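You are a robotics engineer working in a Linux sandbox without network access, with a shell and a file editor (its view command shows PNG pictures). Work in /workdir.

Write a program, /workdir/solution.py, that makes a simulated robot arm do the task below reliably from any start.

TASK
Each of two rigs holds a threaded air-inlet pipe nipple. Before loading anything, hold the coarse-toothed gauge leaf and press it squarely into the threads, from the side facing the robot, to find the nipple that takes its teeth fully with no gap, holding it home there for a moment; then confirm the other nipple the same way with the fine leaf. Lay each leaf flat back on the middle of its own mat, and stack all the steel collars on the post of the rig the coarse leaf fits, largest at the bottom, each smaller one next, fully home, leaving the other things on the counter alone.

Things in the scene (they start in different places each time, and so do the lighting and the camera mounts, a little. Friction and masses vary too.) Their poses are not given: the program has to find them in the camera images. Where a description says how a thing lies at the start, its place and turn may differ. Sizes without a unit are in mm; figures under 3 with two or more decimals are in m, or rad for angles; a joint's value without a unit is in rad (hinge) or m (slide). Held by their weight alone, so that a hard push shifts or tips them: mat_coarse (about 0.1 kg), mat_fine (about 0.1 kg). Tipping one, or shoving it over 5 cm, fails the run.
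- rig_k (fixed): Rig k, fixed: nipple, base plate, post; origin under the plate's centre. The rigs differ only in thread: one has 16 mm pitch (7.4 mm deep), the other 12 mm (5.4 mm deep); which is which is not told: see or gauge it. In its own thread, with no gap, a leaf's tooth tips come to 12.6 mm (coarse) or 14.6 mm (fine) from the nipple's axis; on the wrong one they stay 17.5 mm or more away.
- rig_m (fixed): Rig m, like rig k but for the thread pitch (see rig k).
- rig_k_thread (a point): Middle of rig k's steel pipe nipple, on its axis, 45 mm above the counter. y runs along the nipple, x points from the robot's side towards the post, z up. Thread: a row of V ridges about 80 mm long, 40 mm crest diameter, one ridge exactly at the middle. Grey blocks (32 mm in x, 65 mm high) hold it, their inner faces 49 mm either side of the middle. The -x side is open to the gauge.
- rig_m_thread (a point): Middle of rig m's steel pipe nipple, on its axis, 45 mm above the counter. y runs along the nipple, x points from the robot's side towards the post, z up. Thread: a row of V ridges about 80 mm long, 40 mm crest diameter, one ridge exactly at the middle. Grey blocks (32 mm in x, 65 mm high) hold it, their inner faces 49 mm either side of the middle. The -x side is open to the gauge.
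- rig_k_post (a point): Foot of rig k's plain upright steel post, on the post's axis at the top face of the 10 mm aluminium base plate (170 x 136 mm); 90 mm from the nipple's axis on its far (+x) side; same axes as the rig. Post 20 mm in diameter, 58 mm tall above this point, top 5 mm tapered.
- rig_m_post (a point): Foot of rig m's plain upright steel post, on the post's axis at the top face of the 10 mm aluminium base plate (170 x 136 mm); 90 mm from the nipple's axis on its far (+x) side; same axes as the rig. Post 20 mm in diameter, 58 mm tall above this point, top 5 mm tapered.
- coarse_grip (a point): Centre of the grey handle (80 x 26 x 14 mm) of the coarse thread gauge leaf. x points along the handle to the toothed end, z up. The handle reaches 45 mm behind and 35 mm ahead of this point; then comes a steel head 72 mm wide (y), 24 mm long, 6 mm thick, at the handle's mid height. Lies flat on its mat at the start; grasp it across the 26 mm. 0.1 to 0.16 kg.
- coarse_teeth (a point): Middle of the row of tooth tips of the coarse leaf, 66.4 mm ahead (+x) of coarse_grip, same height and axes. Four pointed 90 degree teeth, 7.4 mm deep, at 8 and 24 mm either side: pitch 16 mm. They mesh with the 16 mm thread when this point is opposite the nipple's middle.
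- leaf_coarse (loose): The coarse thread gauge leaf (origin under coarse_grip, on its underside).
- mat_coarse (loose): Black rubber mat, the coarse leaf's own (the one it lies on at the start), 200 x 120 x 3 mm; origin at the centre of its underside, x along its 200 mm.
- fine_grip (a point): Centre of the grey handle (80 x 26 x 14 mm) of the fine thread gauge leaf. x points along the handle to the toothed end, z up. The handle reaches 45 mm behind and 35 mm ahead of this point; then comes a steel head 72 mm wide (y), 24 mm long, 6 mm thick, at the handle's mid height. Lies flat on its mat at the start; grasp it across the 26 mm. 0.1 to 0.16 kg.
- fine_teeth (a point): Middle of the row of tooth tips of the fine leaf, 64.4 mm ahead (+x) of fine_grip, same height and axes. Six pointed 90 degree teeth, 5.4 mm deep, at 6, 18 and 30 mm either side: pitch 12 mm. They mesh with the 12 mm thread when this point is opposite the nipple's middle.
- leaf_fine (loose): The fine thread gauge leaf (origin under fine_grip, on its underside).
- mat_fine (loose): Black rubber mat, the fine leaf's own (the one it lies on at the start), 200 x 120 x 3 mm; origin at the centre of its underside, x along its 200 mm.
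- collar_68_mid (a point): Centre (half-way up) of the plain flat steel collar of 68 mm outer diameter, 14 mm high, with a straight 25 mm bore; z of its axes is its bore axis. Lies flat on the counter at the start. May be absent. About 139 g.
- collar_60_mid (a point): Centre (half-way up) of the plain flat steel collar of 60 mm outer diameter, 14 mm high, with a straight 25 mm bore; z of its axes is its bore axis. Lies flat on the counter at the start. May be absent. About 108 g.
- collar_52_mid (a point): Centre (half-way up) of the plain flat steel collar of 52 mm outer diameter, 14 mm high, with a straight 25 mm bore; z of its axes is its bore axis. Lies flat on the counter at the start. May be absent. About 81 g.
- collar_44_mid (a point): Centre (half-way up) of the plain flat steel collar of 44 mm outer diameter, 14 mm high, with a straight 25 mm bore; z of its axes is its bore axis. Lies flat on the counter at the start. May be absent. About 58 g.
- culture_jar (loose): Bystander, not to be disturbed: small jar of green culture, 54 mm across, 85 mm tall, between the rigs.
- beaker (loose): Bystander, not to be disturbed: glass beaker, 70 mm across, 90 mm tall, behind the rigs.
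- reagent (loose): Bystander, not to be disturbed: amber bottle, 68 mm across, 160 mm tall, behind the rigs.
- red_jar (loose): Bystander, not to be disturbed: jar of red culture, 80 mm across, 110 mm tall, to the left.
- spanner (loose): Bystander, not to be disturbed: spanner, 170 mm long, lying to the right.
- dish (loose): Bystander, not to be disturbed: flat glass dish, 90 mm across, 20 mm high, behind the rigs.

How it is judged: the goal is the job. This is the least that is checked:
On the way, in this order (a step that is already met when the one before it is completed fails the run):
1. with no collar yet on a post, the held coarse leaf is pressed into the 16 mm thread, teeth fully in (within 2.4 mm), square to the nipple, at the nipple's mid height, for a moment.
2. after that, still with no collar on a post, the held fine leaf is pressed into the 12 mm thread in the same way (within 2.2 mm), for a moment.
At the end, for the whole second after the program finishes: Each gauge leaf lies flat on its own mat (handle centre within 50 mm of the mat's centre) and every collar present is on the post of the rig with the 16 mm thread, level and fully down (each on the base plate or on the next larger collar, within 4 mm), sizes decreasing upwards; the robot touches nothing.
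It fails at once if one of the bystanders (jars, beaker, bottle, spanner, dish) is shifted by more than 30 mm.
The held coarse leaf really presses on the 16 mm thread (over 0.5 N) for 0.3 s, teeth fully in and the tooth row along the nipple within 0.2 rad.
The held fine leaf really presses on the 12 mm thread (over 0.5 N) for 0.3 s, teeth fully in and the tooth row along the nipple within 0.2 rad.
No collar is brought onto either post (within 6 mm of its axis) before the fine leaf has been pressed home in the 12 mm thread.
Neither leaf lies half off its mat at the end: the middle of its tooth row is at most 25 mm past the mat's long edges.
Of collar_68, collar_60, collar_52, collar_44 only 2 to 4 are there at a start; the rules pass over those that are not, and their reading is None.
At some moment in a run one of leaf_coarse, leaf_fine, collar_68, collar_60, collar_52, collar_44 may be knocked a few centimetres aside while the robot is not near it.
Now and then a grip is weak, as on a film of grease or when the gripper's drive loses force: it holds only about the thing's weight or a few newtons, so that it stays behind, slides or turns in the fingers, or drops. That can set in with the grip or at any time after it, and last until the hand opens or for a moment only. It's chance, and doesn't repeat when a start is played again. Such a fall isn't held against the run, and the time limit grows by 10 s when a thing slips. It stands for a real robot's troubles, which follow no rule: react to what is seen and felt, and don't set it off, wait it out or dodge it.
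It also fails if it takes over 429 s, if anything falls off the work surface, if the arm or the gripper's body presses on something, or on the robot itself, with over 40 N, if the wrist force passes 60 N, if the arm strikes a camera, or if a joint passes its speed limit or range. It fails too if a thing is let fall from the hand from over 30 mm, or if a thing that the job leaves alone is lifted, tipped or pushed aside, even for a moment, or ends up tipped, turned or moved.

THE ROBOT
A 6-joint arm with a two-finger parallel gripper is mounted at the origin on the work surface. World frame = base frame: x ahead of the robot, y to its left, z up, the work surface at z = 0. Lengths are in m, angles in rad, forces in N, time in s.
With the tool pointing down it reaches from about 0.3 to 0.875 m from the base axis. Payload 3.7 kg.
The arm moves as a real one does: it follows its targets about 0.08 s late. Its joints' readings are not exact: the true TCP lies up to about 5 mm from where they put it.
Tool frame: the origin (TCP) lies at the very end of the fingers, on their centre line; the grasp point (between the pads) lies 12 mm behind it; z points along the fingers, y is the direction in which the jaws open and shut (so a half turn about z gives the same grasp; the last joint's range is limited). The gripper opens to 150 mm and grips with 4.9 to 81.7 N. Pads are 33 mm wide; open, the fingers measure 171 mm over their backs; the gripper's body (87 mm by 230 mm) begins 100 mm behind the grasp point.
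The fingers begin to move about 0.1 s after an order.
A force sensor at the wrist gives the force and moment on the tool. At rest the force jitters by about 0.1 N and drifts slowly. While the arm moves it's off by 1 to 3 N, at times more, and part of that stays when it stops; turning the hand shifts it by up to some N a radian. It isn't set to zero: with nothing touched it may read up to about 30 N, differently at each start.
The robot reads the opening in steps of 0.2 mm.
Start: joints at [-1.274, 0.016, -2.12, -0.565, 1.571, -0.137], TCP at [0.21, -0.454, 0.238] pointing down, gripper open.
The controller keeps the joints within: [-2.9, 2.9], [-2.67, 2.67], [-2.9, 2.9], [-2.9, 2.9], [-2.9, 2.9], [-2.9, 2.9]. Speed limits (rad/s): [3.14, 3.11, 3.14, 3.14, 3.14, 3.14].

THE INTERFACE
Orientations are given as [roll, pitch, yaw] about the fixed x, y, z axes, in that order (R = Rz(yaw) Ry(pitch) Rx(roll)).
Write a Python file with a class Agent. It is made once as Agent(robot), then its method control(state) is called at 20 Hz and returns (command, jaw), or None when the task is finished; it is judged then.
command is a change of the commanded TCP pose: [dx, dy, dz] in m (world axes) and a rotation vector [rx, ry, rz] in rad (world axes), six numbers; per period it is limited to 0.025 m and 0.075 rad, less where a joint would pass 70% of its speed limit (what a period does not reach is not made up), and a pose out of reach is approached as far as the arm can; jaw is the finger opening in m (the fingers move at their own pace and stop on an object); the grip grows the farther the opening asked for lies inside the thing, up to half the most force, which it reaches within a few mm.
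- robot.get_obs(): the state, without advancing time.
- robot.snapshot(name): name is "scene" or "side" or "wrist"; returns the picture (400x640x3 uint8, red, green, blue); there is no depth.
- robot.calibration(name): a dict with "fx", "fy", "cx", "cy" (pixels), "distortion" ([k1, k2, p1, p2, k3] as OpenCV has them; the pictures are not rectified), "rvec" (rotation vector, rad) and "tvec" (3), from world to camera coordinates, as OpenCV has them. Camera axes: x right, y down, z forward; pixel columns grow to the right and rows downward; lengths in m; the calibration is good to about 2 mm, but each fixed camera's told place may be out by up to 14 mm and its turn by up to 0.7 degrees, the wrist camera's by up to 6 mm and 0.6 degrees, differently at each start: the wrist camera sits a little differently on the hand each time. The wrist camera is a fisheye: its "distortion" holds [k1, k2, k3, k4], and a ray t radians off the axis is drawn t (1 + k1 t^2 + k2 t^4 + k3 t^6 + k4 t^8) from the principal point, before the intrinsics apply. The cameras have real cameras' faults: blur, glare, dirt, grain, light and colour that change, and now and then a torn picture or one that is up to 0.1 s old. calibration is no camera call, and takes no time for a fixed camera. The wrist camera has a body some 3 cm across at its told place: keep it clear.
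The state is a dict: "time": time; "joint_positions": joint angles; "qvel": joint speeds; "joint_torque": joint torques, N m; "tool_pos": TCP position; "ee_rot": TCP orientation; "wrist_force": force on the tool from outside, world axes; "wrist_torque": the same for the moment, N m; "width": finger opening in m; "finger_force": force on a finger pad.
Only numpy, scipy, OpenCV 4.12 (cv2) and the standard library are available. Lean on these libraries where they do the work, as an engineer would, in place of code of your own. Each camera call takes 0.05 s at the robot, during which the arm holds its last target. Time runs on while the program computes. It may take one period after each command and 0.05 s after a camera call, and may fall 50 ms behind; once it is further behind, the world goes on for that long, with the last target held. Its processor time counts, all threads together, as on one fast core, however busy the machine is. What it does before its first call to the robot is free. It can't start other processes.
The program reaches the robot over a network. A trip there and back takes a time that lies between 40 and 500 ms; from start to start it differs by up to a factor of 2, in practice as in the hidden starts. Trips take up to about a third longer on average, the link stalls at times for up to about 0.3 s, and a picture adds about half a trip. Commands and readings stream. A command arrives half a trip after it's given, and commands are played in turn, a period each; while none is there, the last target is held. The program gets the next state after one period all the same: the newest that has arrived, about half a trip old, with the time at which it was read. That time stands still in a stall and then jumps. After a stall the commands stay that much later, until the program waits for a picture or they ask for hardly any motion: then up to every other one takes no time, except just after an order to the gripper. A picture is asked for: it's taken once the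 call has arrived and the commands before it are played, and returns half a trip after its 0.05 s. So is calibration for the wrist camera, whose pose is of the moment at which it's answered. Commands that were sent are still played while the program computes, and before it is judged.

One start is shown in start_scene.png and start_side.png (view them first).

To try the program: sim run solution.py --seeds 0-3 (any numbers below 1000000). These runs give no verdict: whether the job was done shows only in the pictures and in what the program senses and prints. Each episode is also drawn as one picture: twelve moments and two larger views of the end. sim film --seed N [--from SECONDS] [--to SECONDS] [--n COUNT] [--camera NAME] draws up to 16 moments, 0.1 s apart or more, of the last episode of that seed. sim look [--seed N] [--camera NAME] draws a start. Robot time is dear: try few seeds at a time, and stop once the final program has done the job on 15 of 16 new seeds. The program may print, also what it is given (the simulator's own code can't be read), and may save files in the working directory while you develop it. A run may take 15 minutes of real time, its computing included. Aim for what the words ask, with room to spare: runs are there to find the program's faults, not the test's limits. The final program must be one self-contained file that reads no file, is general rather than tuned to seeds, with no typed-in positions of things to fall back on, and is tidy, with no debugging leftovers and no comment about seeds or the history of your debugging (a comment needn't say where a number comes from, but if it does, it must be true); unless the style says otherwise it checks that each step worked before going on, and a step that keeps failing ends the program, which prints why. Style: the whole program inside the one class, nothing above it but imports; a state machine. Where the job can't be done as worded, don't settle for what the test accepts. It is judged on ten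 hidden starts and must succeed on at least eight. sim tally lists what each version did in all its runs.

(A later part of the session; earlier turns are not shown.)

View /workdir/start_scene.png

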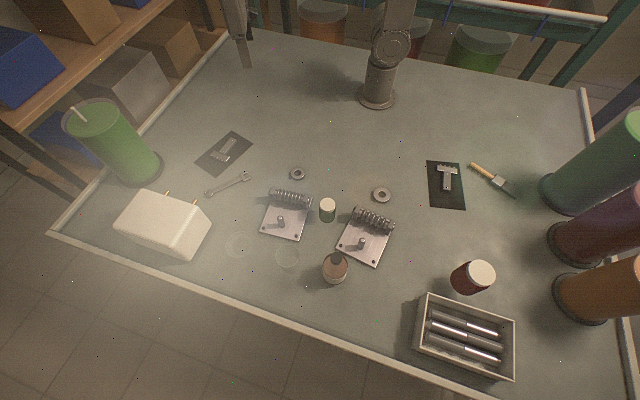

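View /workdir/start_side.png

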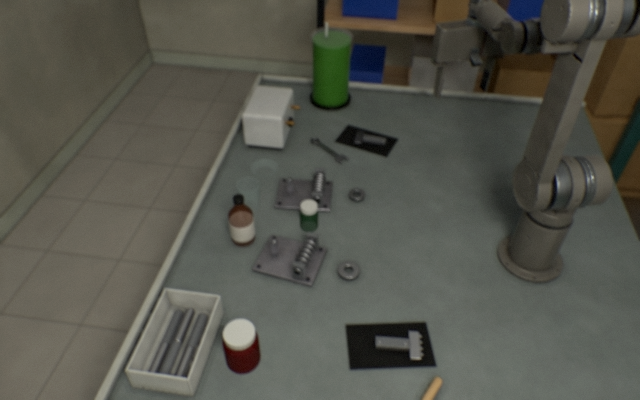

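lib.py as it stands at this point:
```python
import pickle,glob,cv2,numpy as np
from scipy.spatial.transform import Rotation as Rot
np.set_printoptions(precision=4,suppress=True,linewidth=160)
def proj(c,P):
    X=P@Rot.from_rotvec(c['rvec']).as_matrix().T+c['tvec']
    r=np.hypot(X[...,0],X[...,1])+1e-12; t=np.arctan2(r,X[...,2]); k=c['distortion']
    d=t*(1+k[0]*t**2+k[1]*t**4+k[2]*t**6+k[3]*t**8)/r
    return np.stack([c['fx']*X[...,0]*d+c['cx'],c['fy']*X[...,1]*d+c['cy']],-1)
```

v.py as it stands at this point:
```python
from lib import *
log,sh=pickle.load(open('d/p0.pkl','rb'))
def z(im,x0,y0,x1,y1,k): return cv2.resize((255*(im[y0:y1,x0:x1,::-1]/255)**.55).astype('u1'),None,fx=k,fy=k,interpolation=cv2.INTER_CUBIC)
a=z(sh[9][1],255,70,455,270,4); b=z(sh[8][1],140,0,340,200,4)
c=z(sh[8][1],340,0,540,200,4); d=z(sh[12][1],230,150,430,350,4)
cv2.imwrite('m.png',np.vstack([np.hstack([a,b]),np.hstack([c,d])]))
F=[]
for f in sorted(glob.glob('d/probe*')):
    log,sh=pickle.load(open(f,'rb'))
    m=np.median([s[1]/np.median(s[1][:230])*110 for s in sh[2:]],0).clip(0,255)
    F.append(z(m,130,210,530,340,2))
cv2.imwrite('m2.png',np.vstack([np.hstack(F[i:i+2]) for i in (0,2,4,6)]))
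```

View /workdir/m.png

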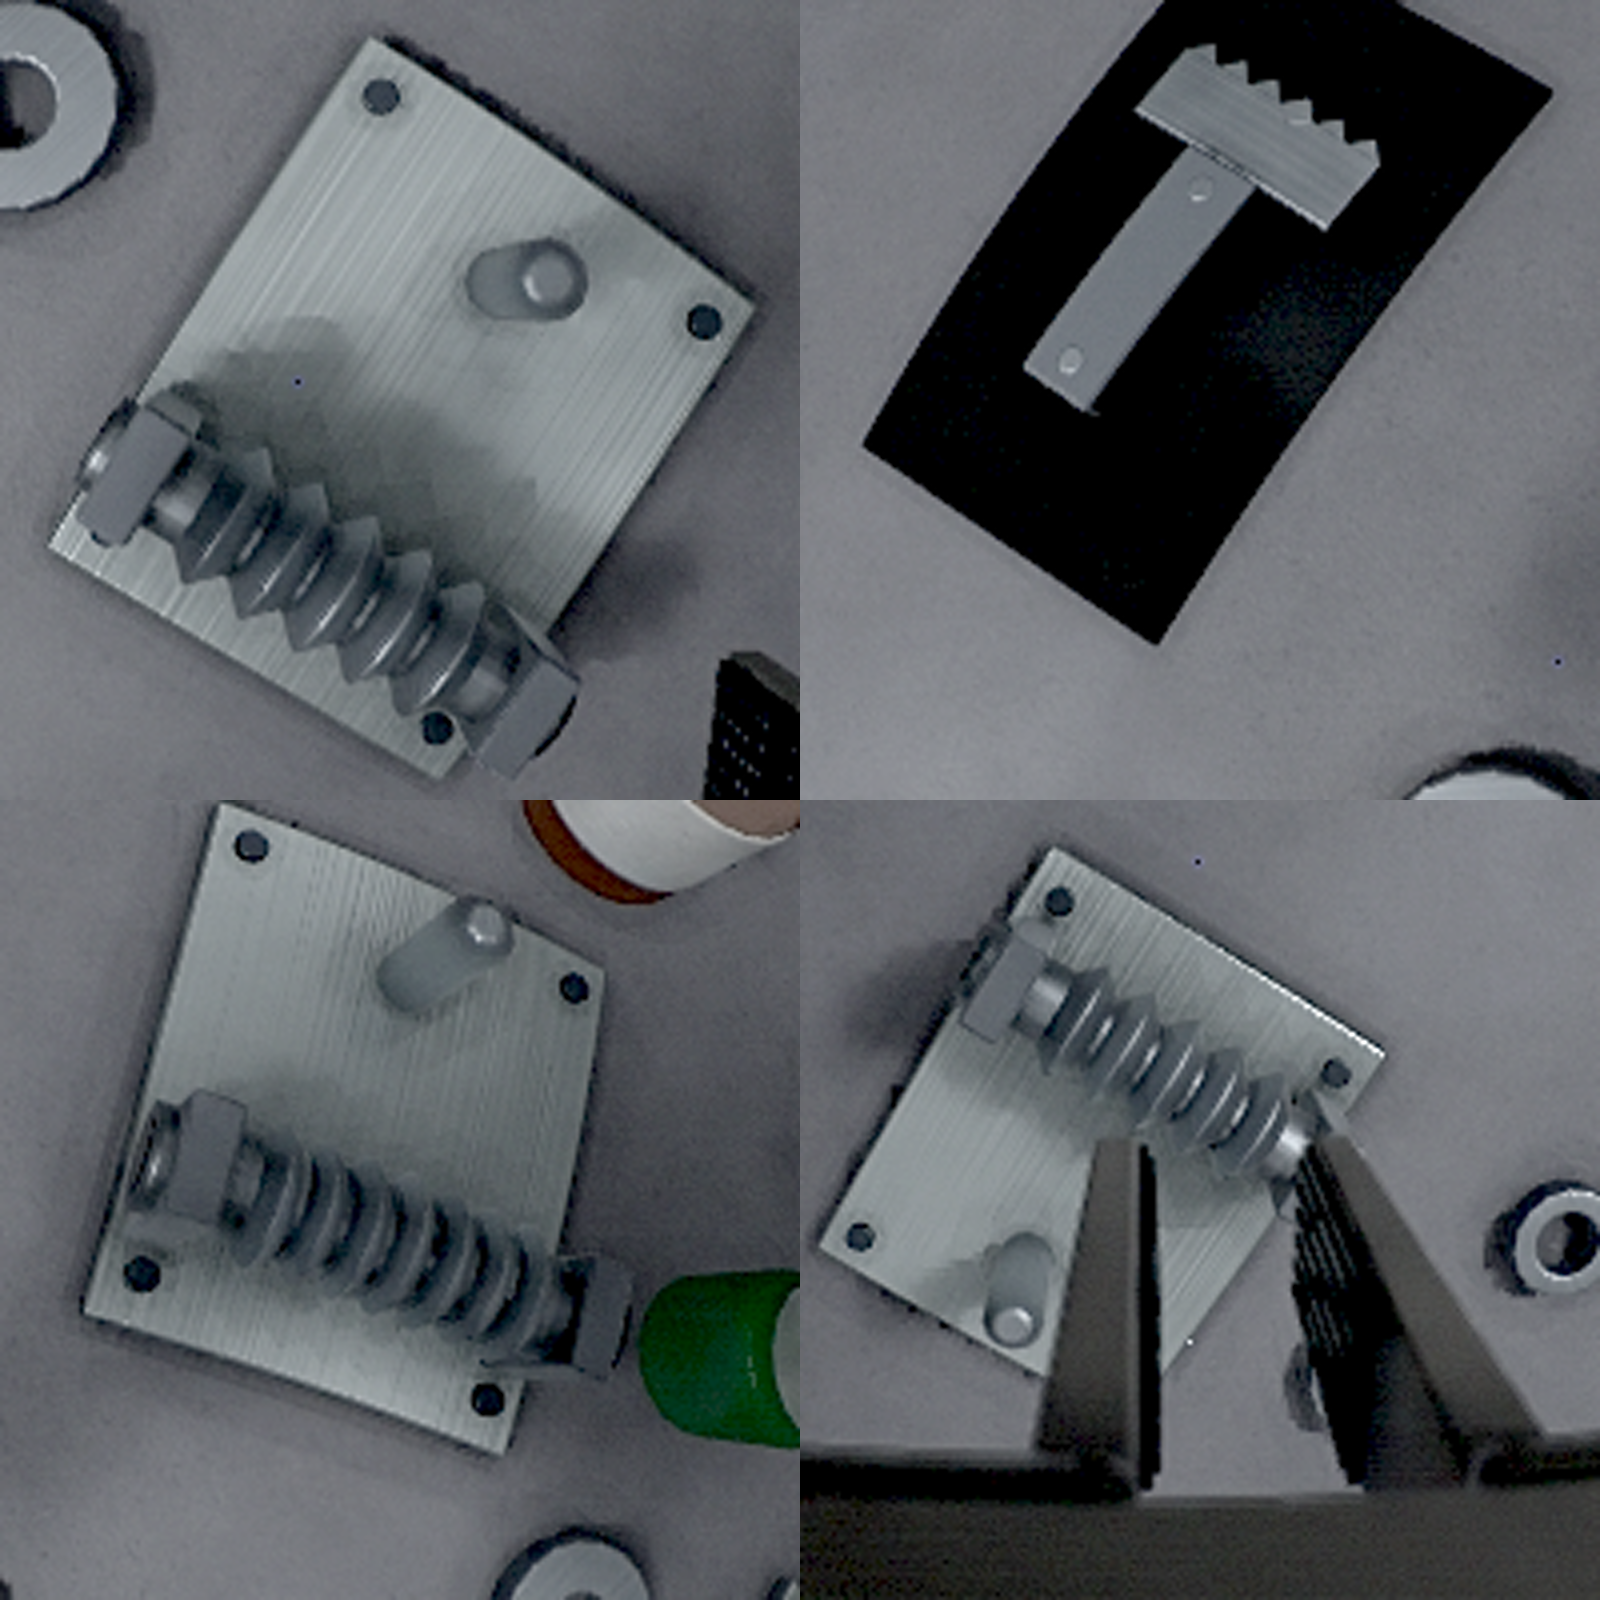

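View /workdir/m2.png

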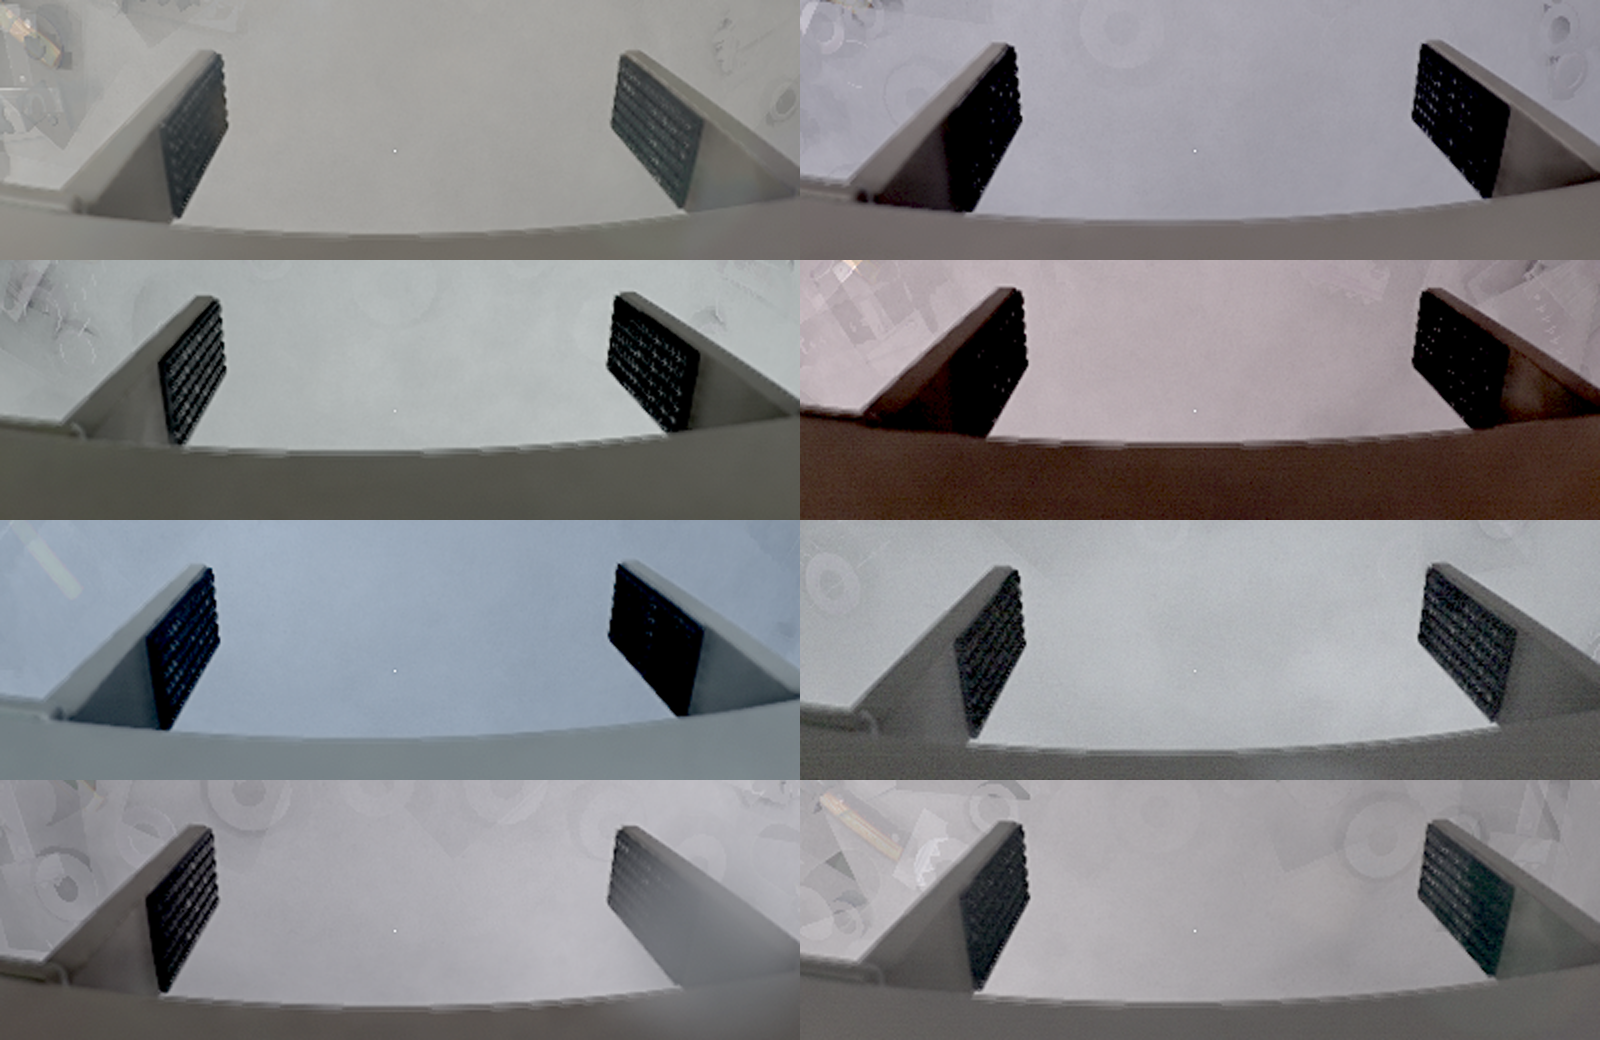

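```bash
cd /workdir; cat > vis.py <<'E'
from types import SimpleNamespace

import cv2
import numpy as np
from scipy import ndimage, signal
from scipy.optimize import least_squares
from scipy.spatial.transform import Rotation


class Vis:
    @staticmethod
    def frame(pose):
        T = np.eye(4)
        T[:3, :3] = Rotation.from_euler("xyz", pose[3:]).as_matrix()
        T[:3, 3] = pose[:3]
        return T

    @staticmethod
    def pose_of(T):
        return np.r_[T[:3, 3], Rotation.from_matrix(T[:3, :3]).as_euler("xyz")]

    @staticmethod
    def apply(T, points):
        return points @ T[:3, :3].T + T[:3, 3]

    @staticmethod
    def polyline(corners, sign=0, step=0.003):
        rows = []
        for a, b in zip(np.array(corners[:-1], float), np.array(corners[1:], float)):
            length = np.linalg.norm(b - a)
            n = max(2, round(length / step))
            rows += [np.r_[a + (b - a) * (i + 0.5) / n, (b - a) / length, sign] for i in range(n)]
        return np.array(rows)

    @staticmethod
    def circle(x, y, z, radius, sign=0, n=40):
        a = np.linspace(0, 2 * np.pi, n, endpoint=False)
        c, s, one = np.cos(a), np.sin(a), np.ones(n)
        return np.c_[x + radius * c, y + radius * s, z * one, -s, c, 0 * one, sign * one]

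    @classmethod
    def rectangle(cls, dx, dy, z, sign, step=0.004):
        return cls.polyline([(dx, dy, z), (-dx, dy, z), (-dx, -dy, z), (dx, -dy, z), (dx, dy, z)], sign, step)

    def project(self, view, points):
        local = self.apply(view.to_camera, points.reshape(-1, 3))
        local[:, 2] = np.maximum(local[:, 2], 1e-3)
        lens = cv2.fisheye if view.fisheye else cv2
        pixels = lens.projectPoints(local[None], np.zeros(3), np.zeros(3), view.K, view.distortion)[0]
        return pixels.reshape(*points.shape[:-1], 2)

    @staticmethod
    def sample(image, pixels):
        return cv2.remap(image, pixels.astype(np.float32), None, cv2.INTER_LINEAR)

    def match_edges(self, view, model, T, reach):
        points = self.apply(T, model[:, :3])
        at = self.project(view, points)
        along = self.project(view, points + 1e-4 * model[:, 3:6] @ T[:3, :3].T) - at
        along /= np.linalg.norm(along, axis=1, keepdims=True) + 1e-12
        normal = np.c_[along[:, 1], -along[:, 0]]
        steps = np.arange(-reach - 0.5, reach + 0.6, 0.25)
        slope = self.sample(view.gradient, at[:, None] + steps[None, :, None] * normal[:, None])
        across = np.einsum("nsk,nk->ns", slope, normal)
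        sideways = np.abs(np.einsum("nsk,nk->ns", slope, along))
        sign = model[:, 6:7]
        response = np.where(sign == 0, np.abs(across), sign * across) - 0.5 * sideways
        response = ndimage.gaussian_filter1d(response, 1.5, axis=1)
        peak = (response > np.roll(response, 1, 1)) & (response >= np.roll(response, -1, 1))
        peak[:, [0, -1]] = False
        merit = np.where(peak, np.sqrt(response.clip(0)) * np.exp(-0.5 * (steps / reach) ** 2), 0)
        best, rows = merit.argmax(1).clip(1, len(steps) - 2), np.arange(len(model))
        a, b, c = (response[rows, best + i] for i in (-1, 0, 1))
        offset = steps[best] + 0.25 * np.clip(0.5 * (c - a) / np.maximum(2 * b - a - c, 1e-9), -1, 1)
        visible = self.sample(view.clear, at[None])[0] > 0.99
        strength = np.where(merit.max(1) > 0, b.clip(0) ** 2 / (b ** 2 + view.noise ** 2), 0) * visible
        return at + offset[:, None] * normal, normal, strength, offset, visible

    def fit(self, views, model, pose, sigma, reaches=(5, 3, 1.5, 1.5)):
        prior, sigma = np.array(pose, float), np.array(sigma)
        shift = np.zeros(6)
        for reach in reaches:
            matches = [self.match_edges(v, model, self.frame(prior + shift * sigma), reach) for v in views]

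            def residuals(x):
                points = self.apply(self.frame(prior + x * sigma), model[:, :3])
                parts = [x]
                for view, (found, normal, strength, _, _) in zip(views, matches):
                    miss = ((self.project(view, points) - found) * normal).sum(1) / (0.3 * reach)
                    parts.append(np.sign(miss) * np.sqrt(strength * np.log1p(miss ** 2)))
                return np.concatenate(parts)

            shift = least_squares(residuals, shift, method="lm", xtol=1e-3, ftol=1e-4, max_nfev=70).x
        pose = prior + shift * sigma
        return pose, self.support(views, model, pose)

    def support(self, views, model, pose):
        matches = [self.match_edges(v, model, self.frame(pose), 1.5) for v in views]
        hits = sum((strength * np.exp(-0.5 * (offset / 0.8) ** 2)).sum() for _, _, strength, offset, _ in matches)
        return hits / max(sum(m[4].sum() for m in matches), 0.4 * len(model) * len(views))

    def make_view(self, image, cal, tool=None):
        view = SimpleNamespace(image=image, tool=tool, fisheye=tool is not None)
        view.K = np.array([[cal["fx"], 0, cal["cx"]], [0, cal["fy"], cal["cy"]], [0, 0, 1]])
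        view.distortion = np.array(cal["distortion"], float)
        view.to_camera = np.eye(4)
        view.to_camera[:3] = np.c_[cv2.Rodrigues(np.array(cal["rvec"], float))[0], cal["tvec"]]
        grey = cv2.cvtColor(image.astype(np.float32), cv2.COLOR_RGB2GRAY)
        view.grey = grey / max(np.median(grey[:300]), 1)
        smooth = cv2.GaussianBlur(view.grey, (0, 0), 0.6)
        view.gradient = np.dstack([cv2.Scharr(smooth, -1, 1, 0), cv2.Scharr(smooth, -1, 0, 1)]) / 32
        view.noise = 0.008 + 2.5 * np.median(np.linalg.norm(view.gradient[:300], axis=2))
        view.clear = np.zeros(grey.shape, np.float32)
        view.clear[3:312 if view.fisheye else -3, 3:-3] = 1
        return view
E
cat >> lib.py <<'E'
def draw(V,view,model,pose,k=4,pad=15,box=None,col=(0,0,255)):
    uv=V.project(view,V.apply(V.frame(pose),model[:,:3]))
    if box is None:
        x0,y0=np.maximum(uv.min(0)-pad,0).astype(int);x1,y1=(uv.max(0)+pad).astype(int)
    else: x0,y0,x1,y1=box
    g=view.image/np.median(view.image[:300])*.35
    im=cv2.resize((255*g.clip(0,1)[y0:y1,x0:x1,::-1]**.6).astype('u1'),None,fx=k,fy=k,interpolation=cv2.INTER_CUBIC)
    for u in uv: cv2.circle(im,tuple((((u-[x0,y0]+.5)*k-.5)*8).astype(int).tolist()),8,col,-1,cv2.LINE_AA,3)
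    return im
def tile(I,n,f='m.png'):
    h=max(i.shape[0] for i in I);w=max(i.shape[1] for i in I)
    o=np.zeros((h*((len(I)+n-1)//n),w*n,3),'u1')
    for j,i in enumerate(I): o[j//n*h:j//n*h+i.shape[0],j%n*w:j%n*w+i.shape[1]]=i
    cv2.imwrite(f,o)
E
cat > v.py <<'E'
from lib import *
from vis import Vis
V=Vis();I=[]
def pads(w,hx=.0165,L=.05):
    return np.vstack([V.polyline([(hx,s*w/2,0),(-hx,s*w/2,0),(-hx,s*w/2,-L),(hx,s*w/2,-L),(hx,s*w/2,0)],0,.002) for s in (1,-1)])
for f in sorted(glob.glob('d/probe*')):
    log,sh=pickle.load(open(f,'rb'))
    m=np.median([s[1]/np.median(s[1][:230])*110 for s in sh[2:]],0)
    o=sh[-1][3];T=V.frame(np.r_[o['tool_pos'],o['ee_rot']])
    v=V.make_view(m,sh[-1][2],T); v.to_camera=v.to_camera@T
    p,q=V.fit([v],pads(.15),np.zeros(6),[.004]*3+[.005]*3,(10,6,3,1.5,1.5))
    print(p*1000,q,v.noise)
    I.append(draw(V,v,pads(.15),p,k=3,box=(190,220,500,340)))
tile(I,2)
E
python3 v.py
```

View /workdir/m.png

```text
[-2.7422  0.6954 -1.3628 -3.9905  1.8474  5.0382] 0.6125452484250401 0.030212712
[ 1.7526 -0.6969 -4.4519  1.7909 -0.2508  0.0923] 0.5598880851925905 0.03564253
[ 3.1234 -0.3932  2.5466  3.5297  2.2333 -0.7375] 0.671227679559985 0.030800316
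[ 5.9079  0.9192  0.5865 -2.283   1.6833  5.9384] 0.5895566380447583 0.03883932
[ 1.2889 -1.8881 -3.5658  0.9891  1.1226 -1.2876] 0.6147080191211531 0.032705184
[ 1.4408  1.2309 -6.5036  2.7129  0.0897 -2.0785] 0.5927860731487352 0.03990644
[ 0.1702 -2.1507 -3.6317 -4.343   3.768   7.2076] 0.6041566781802644 0.030013464
[ 2.2164  2.15   -3.8681 -0.3546  4.362   0.8994] 0.5908799338384316 0.033101294
```

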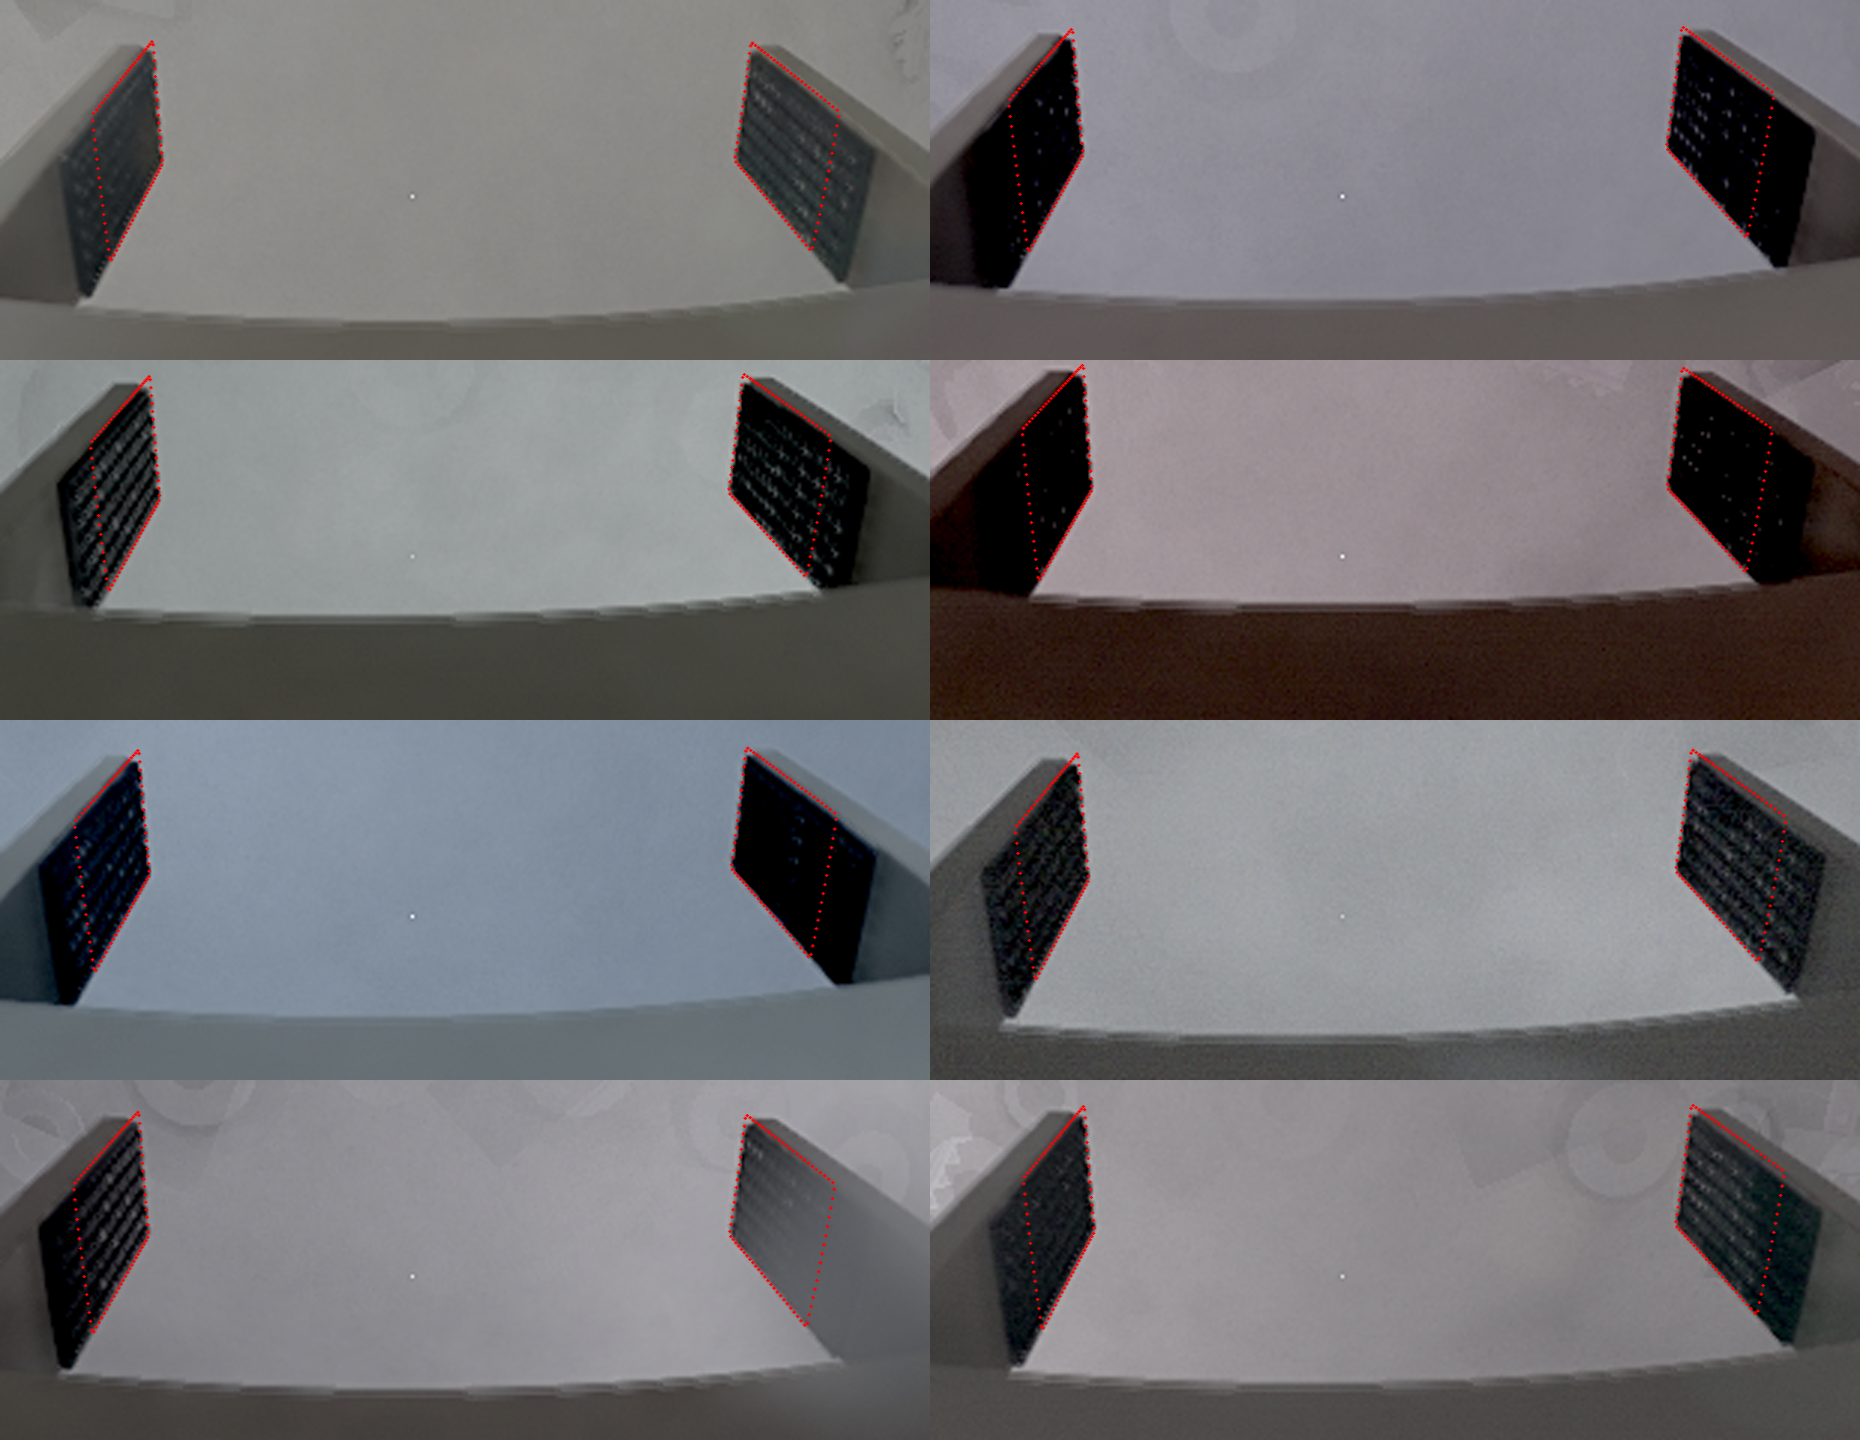

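```bash
cd /workdir; cat >> vis.py <<'E'

    def pad_model(self, width):
        edges = []
        for side in (1, -1):
            y = side * width / 2
            edges.append(self.polyline([(0.014, y, 0), (-0.0155, y, 0), (-0.0155, y, -0.055)], -side, 0.0015))
        return np.vstack(edges)

    def leaf_model(self, pitch):
        depth = {0.016: 0.0074, 0.012: 0.0054}[pitch]
        tips = np.arange(-0.03 if pitch < 0.014 else -0.024, 0.031, pitch)
        head = [(0.035, -0.013, 0.01), (0.035, -0.036, 0.01), (0.059, -0.036, 0.01)]
        parts = [self.polyline(head)]
        parts += [self.polyline([(0.059, y - depth, 0.01), (0.059 + depth, y, 0.01), (0.059, y + depth, 0.01)], 0, 0.002)
                  for y in tips]
        parts.append(self.polyline([(x, -y, z) for x, y, z in head[::-1]]))
        parts.append(self.polyline([(0.033, 0.013, 0.014), (-0.045, 0.013, 0.014), (-0.045, -0.013, 0.014), (0.033, -0.013, 0.014)]))
        return np.vstack(parts)

    def collar_model(self, d):
        return np.vstack([self.circle(0, 0, 0.014, d / 2, 0, 48), self.circle(0, 0, 0.014, 0.0125, 0, 32)])

    def plate_model(self):
        bolts = [self.circle(x, y, 0.012, 0.005, -1, 12) for x in (-0.073, 0.073) for y in (-0.056, 0.056)]
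        return np.vstack([self.rectangle(0.085, 0.068, 0.01, 0)] + bolts)

    CELL = 0.002

    def plan_view(self, views, z, box):
        xs, ys = np.arange(box[0], box[1], self.CELL), np.arange(box[2], box[3], self.CELL)
        grid = np.stack(np.broadcast_arrays(xs[:, None], ys[None], z), -1)
        signed, unsigned, total = 0, 0, 0.02
        for view in views:
            pixels = self.project(view, grid)
            flat = cv2.GaussianBlur(self.sample(view.grey, pixels), (0, 0), 0.6)
            slope = (cv2.Scharr(flat, -1, 0, 1) + 1j * cv2.Scharr(flat, -1, 1, 0)) / 32
            size = np.abs(slope) + 1e-9
            strength = size ** 2 / (size ** 2 + view.noise ** 2)
            eye = np.linalg.inv(view.to_camera)[:3, 3]
            slant = np.hypot(grid[..., 0] - eye[0], grid[..., 1] - eye[1]) / (eye[2] - z)
            weight = cv2.erode(self.sample(view.clear, pixels), np.ones((5, 5))) * np.exp(-(slant / 0.55) ** 2)
            signed = signed + weight * strength * slope / size
            unsigned = unsigned + weight * strength * (slope / size) ** 2
            total = total + weight
        return SimpleNamespace(signed=signed / total, unsigned=unsigned / total, corner=np.array([xs[0], ys[0]]))

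    def score_map(self, plan, model, yaw=0.0):
        spots = (model[:, 0] + 1j * model[:, 1]) * np.exp(1j * yaw) / self.CELL
        inward = 1j * (model[:, 3] + 1j * model[:, 4]) * np.exp(1j * yaw)
        half = int(np.abs(spots).max()) + 3
        cells = np.round(spots.real).astype(int) + half, np.round(spots.imag).astype(int) + half
        score = 0
        for field, values in ((plan.signed, inward * model[:, 6]), (plan.unsigned, inward ** 2 * (model[:, 6] == 0))):
            if values.any():
                kernel = np.zeros((2 * half + 1, 2 * half + 1), np.complex64)
                np.add.at(kernel, cells, values / len(model))
                score = score + signal.correlate(field.astype(np.complex64), kernel, "same", "fft").real
        return score

    def peaks(self, plan, scores, apart, count):
        best, found = np.max(scores, 0), []
        for _ in range(count):
            i, j = np.unravel_index(best.argmax(), best.shape)
            found.append((float(best[i, j]), plan.corner + self.CELL * np.array([i, j]), int(np.argmax([s[i, j] for s in scores]))))
            cv2.circle(best, (int(j), int(i)), int(apart / self.CELL), -1.0, -1)
        return found
E
cat >> lib.py <<'E'
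def load(V,f):
    log,sh=pickle.load(open(f,'rb'))
    W=[s for s in sh if s[0]=='wrist']
    op=[s for s in W if s[3]['width']>.149]
    m=np.median([s[1]/np.median(s[1][:230])*110 for s in op],0)
    o=W[0][3];T=V.frame(np.r_[o['tool_pos'],o['ee_rot']])
    v=V.make_view(m,W[0][2],T); v.to_camera=v.to_camera@T; v.clear[:]=1
    p,q=V.fit([v],V.pad_model(.15),np.zeros(6),[.004]*3+[.005]*3,(10,6,3,1.5,1.5))
    he=v.to_camera@V.frame(p)
    out=[]
    for n,im,c,o in W:
        T=V.frame(np.r_[o['tool_pos'],o['ee_rot']]); w=V.make_view(im,c,T); w.to_camera=he@np.linalg.inv(T); w.he0=v.to_camera; w.he=he; w.obs=o
        for s in (1,-1):
            P=np.array([(x*hx,s*(o['width']/2+y),z) for x in(1,-1) for y in (-.003,.014) for z,hx in((.003,.02),(-.11,.027))])
            cv2.fillConvexPoly(w.clear,cv2.convexHull(V.project(w,V.apply(T,P)).astype('i4')),0)
        out.append(w)
    return out,[V.make_view(s[1],s[2]) for s in sh if s[0]!='wrist'],p,q,log
E
cat > v.py <<'E'
from lib import *
from vis import Vis
import time
V=Vis();I=[]
box=(.2,.86,-.64,.64)
for f in sorted(glob.glob('d/probe*')):
    W,Fx,p,q,_=load(V,f);print(p*1000,q)
    t=time.process_time()
    pl=V.plan_view(W,.012,box)
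    im=cv2.cvtColor((np.abs(pl.unsigned)*255).astype('u1'),cv2.COLOR_GRAY2BGR)
    def show(n,P,col,k):
        print(' ',n,[(round(a,2),b.round(3).tolist(),c) for a,b,c in P])
        for a,b,c in P[:k]: cv2.circle(im,tuple(((b-pl.corner)/.002).astype(int)[::-1].tolist()),4,col,-1)
    show('rig',V.peaks(pl,[V.score_map(pl,V.plate_model(),a) for a in np.arange(-.5,.51,.04)],.12,3),(0,0,255),2)
    bore=ndi=V.score_map(pl,V.circle(0,0,0,.0125))
    show('col',V.peaks(pl,[np.sqrt(bore.clip(0)*V.score_map(pl,V.circle(0,0,0,d/2,0,64)).clip(0)) for d in(.068,.06,.052,.044)],.04,6),(0,255,0),4)
    show('leaf',V.peaks(pl,[V.score_map(pl,V.leaf_model(.016),a) for a in np.arange(-np.pi,np.pi,.1)],.1,3),(255,0,0),2)
    p2=V.plan_view(W,.003,box)
    show('mat',V.peaks(p2,[V.score_map(p2,V.rectangle(.1,.06,.003,-1),a) for a in np.arange(-1.57,1.57,.05)],.15,3),(255,255,0),2)
    p2=V.plan_view(W,.085,box)
    show('jar',V.peaks(p2,[V.score_map(p2,V.circle(0,0,0,.027,1,64))],.04,3),(0,255,255),1)
    print(time.process_time()-t)
    I.append(im[::-1,::-1])
tile(I,2)
E
python3 v.py
```

View /workdir/m.png

```text
[-3.4763  0.6941 -1.3895 -4.6104  1.595   5.6156] 0.9769456533026479
  rig [(0.66, [0.656, -0.078], 7), (0.63, [0.52, 0.178], 7), (0.29, [0.514, -0.27], 6)]
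  col [(0.86, [0.51, -0.112], 1), (0.78, [0.518, 0.026], 3), (0.33, [0.262, 0.548], 3), (0.29, [0.694, 0.044], 2), (0.29, [0.452, 0.09], 3), (0.28, [0.72, -0.1], 0)]
  leaf [(0.79, [0.512, -0.282], 34), (0.59, [0.408, 0.336], 0), (0.33, [0.244, 0.482], 46)]
  mat [(0.96, [0.502, -0.266], 26), (0.9, [0.392, 0.334], 29), (0.34, [0.65, -0.104], 59)]
  jar [(0.63, [0.704, 0.114], 0), (0.43, [0.64, -0.094], 0), (0.34, [0.524, 0.122], 0)]
8.561800331
[ 0.9003 -0.6418 -4.5252  3.6548  0.6341  0.4192] 0.9781263602734774
  rig [(0.66, [0.622, -0.138], 14), (0.64, [0.542, 0.242], 11), (0.31, [0.638, -0.278], 14)]
  col [(0.82, [0.39, 0.29], 0), (0.82, [0.494, -0.162], 3), (0.81, [0.412, -0.132], 0), (0.81, [0.524, 0.11], 2), (0.33, [0.706, -0.33], 3), (0.33, [0.568, -0.336], 3)]
  leaf [(0.81, [0.444, -0.4], 39), (0.6, [0.516, 0.428], 59), (0.37, [0.284, 0.476], 48)]
  mat [(0.95, [0.456, -0.376], 38), (0.94, [0.512, 0.438], 33), (0.43, [0.546, 0.224], 31)]
  jar [(0.72, [0.426, -0.144], 0), (0.53, [0.58, -0.018], 0), (0.41, [0.728, 0.054], 0)]
8.715074042999998
[ 2.1909 -0.5285  2.4018  1.138  -0.1367 -3.1045] 0.9796734982743505
  rig [(0.67, [0.6, -0.148], 12), (0.67, [0.656, 0.126], 15), (0.28, [0.416, 0.282], 1)]
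  col [(0.89, [0.43, 0.0], 0), (0.81, [0.5, 0.114], 2), (0.79, [0.452, -0.104], 3), (0.36, [0.598, -0.328], 3), (0.3, [0.622, 0.082], 2), (0.29, [0.556, -0.112], 2)]
  leaf [(0.8, [0.48, -0.326], 60), (0.58, [0.45, 0.264], 56), (0.33, [0.316, 0.464], 48)]
  mat [(0.96, [0.476, -0.322], 33), (0.94, [0.432, 0.282], 22), (0.35, [0.666, 0.142], 33)]
  jar [(0.88, [0.448, 0.004], 0), (0.59, [0.63, -0.016], 0), (0.35, [0.644, 0.12], 0)]
9.306851969
[ 4.8973  0.9447  0.5434 -1.2812  1.7094  5.6989] 0.9729646859572014
  rig [(0.71, [0.586, -0.168], 8), (0.69, [0.528, 0.102], 11), (0.31, [0.342, -0.458], 11)]
  col [(0.8, [0.522, 0.302], 3), (0.79, [0.508, -0.306], 0), (0.43, [0.3, 0.534], 3), (0.36, [0.698, -0.422], 3), (0.32, [0.564, -0.372], 3), (0.32, [0.48, 0.14], 0)]
  leaf [(0.8, [0.408, 0.28], 6), (0.61, [0.362, -0.446], 31), (0.35, [0.29, 0.466], 45)]
  mat [(0.95, [0.358, -0.452], 30), (0.94, [0.378, 0.248], 42), (0.35, [0.592, -0.186], 28)]
  jar [(0.67, [0.64, -0.022], 0), (0.59, [0.508, -0.292], 0), (0.45, [0.536, 0.06], 0)]
8.731251919999998
[ 0.334  -1.9248 -3.5409 -0.7252 -1.0126 -3.0764] 0.9802386132800027
  rig [(0.7, [0.628, -0.136], 9), (0.65, [0.63, 0.224], 9), (0.29, [0.452, 0.472], 21)]
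  col [(0.81, [0.506, 0.202], 1), (0.79, [0.536, -0.298], 3), (0.35, [0.288, 0.508], 3), (0.34, [0.552, -0.414], 3), (0.33, [0.508, -0.008], 3), (0.28, [0.706, -0.098], 3)]
  leaf [(0.79, [0.43, -0.388], 25), (0.56, [0.456, 0.468], 37), (0.39, [0.252, 0.452], 43)]
  mat [(0.94, [0.438, -0.388], 24), (0.94, [0.462, 0.486], 39), (0.43, [0.622, -0.15], 29)]
  jar [(0.44, [0.658, 0.39], 0), (0.43, [0.73, 0.028], 0), (0.42, [0.574, 0.008], 0)]
9.948331001
[ 0.5126  1.2079 -6.5665  1.8352  0.2844 -1.7798] 0.9761250444747782
  rig [(0.62, [0.576, 0.122], 16), (0.6, [0.608, -0.27], 15), (0.27, [0.342, -0.416], 5)]
  col [(0.84, [0.448, 0.026], 3), (0.82, [0.462, -0.26], 1), (0.25, [0.59, -0.404], 3), (0.24, [0.304, 0.542], 3), (0.23, [0.674, -0.216], 3), (0.22, [0.606, -0.012], 3)]
  leaf [(0.76, [0.364, -0.412], 23), (0.59, [0.536, 0.31], 32), (0.33, [0.318, 0.474], 47)]
  mat [(0.93, [0.352, -0.428], 25), (0.92, [0.564, 0.314], 34), (0.25, [0.566, 0.134], 34)]
  jar [(0.5, [0.608, -0.014], 0), (0.31, [0.64, 0.446], 0), (0.26, [0.52, -0.28], 0)]
9.525652684
[-0.6126 -2.1705 -3.6126 -4.9057  3.4619  7.956 ] 0.9767854844424009
  rig [(0.74, [0.614, -0.07], 17), (0.66, [0.604, 0.19], 12), (0.28, [0.394, 0.322], 14)]
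  col [(0.89, [0.444, 0.112], 0), (0.87, [0.414, -0.178], 1), (0.35, [0.606, -0.414], 3), (0.33, [0.324, 0.51], 3), (0.32, [0.564, -0.036], 3), (0.3, [0.674, -0.01], 3)]
  leaf [(0.8, [0.414, 0.334], 2), (0.58, [0.49, -0.41], 59), (0.35, [0.302, 0.444], 44)]
  mat [(0.94, [0.38, 0.326], 32), (0.92, [0.49, -0.384], 29), (0.34, [0.622, -0.056], 35)]
  jar [(0.7, [0.45, 0.132], 0), (0.5, [0.528, 0.06], 0), (0.4, [0.624, -0.022], 0)]
9.075298216
[ 1.3438  2.1188 -3.8652 -1.6942  5.9934  1.3587] 0.9760277386878954
  rig [(0.69, [0.644, -0.108], 13), (0.65, [0.596, 0.084], 12), (0.28, [0.388, -0.29], 11)]
  col [(0.86, [0.398, -0.15], 0), (0.8, [0.428, 0.162], 3), (0.39, [0.648, -0.388], 3), (0.37, [0.264, 0.5], 3), (0.33, [0.52, -0.328], 3), (0.28, [0.554, 0.048], 3)]
  leaf [(0.72, [0.432, -0.296], 61), (0.61, [0.408, 0.39], 36), (0.35, [0.256, 0.432], 45)]
  mat [(0.93, [0.4, -0.284], 31), (0.89, [0.406, 0.394], 39), (0.41, [0.614, -0.084], 0)]
  jar [(0.84, [0.414, -0.16], 0), (0.55, [0.472, -0.076], 0), (0.44, [0.642, 0.378], 0)]
9.113615697
```

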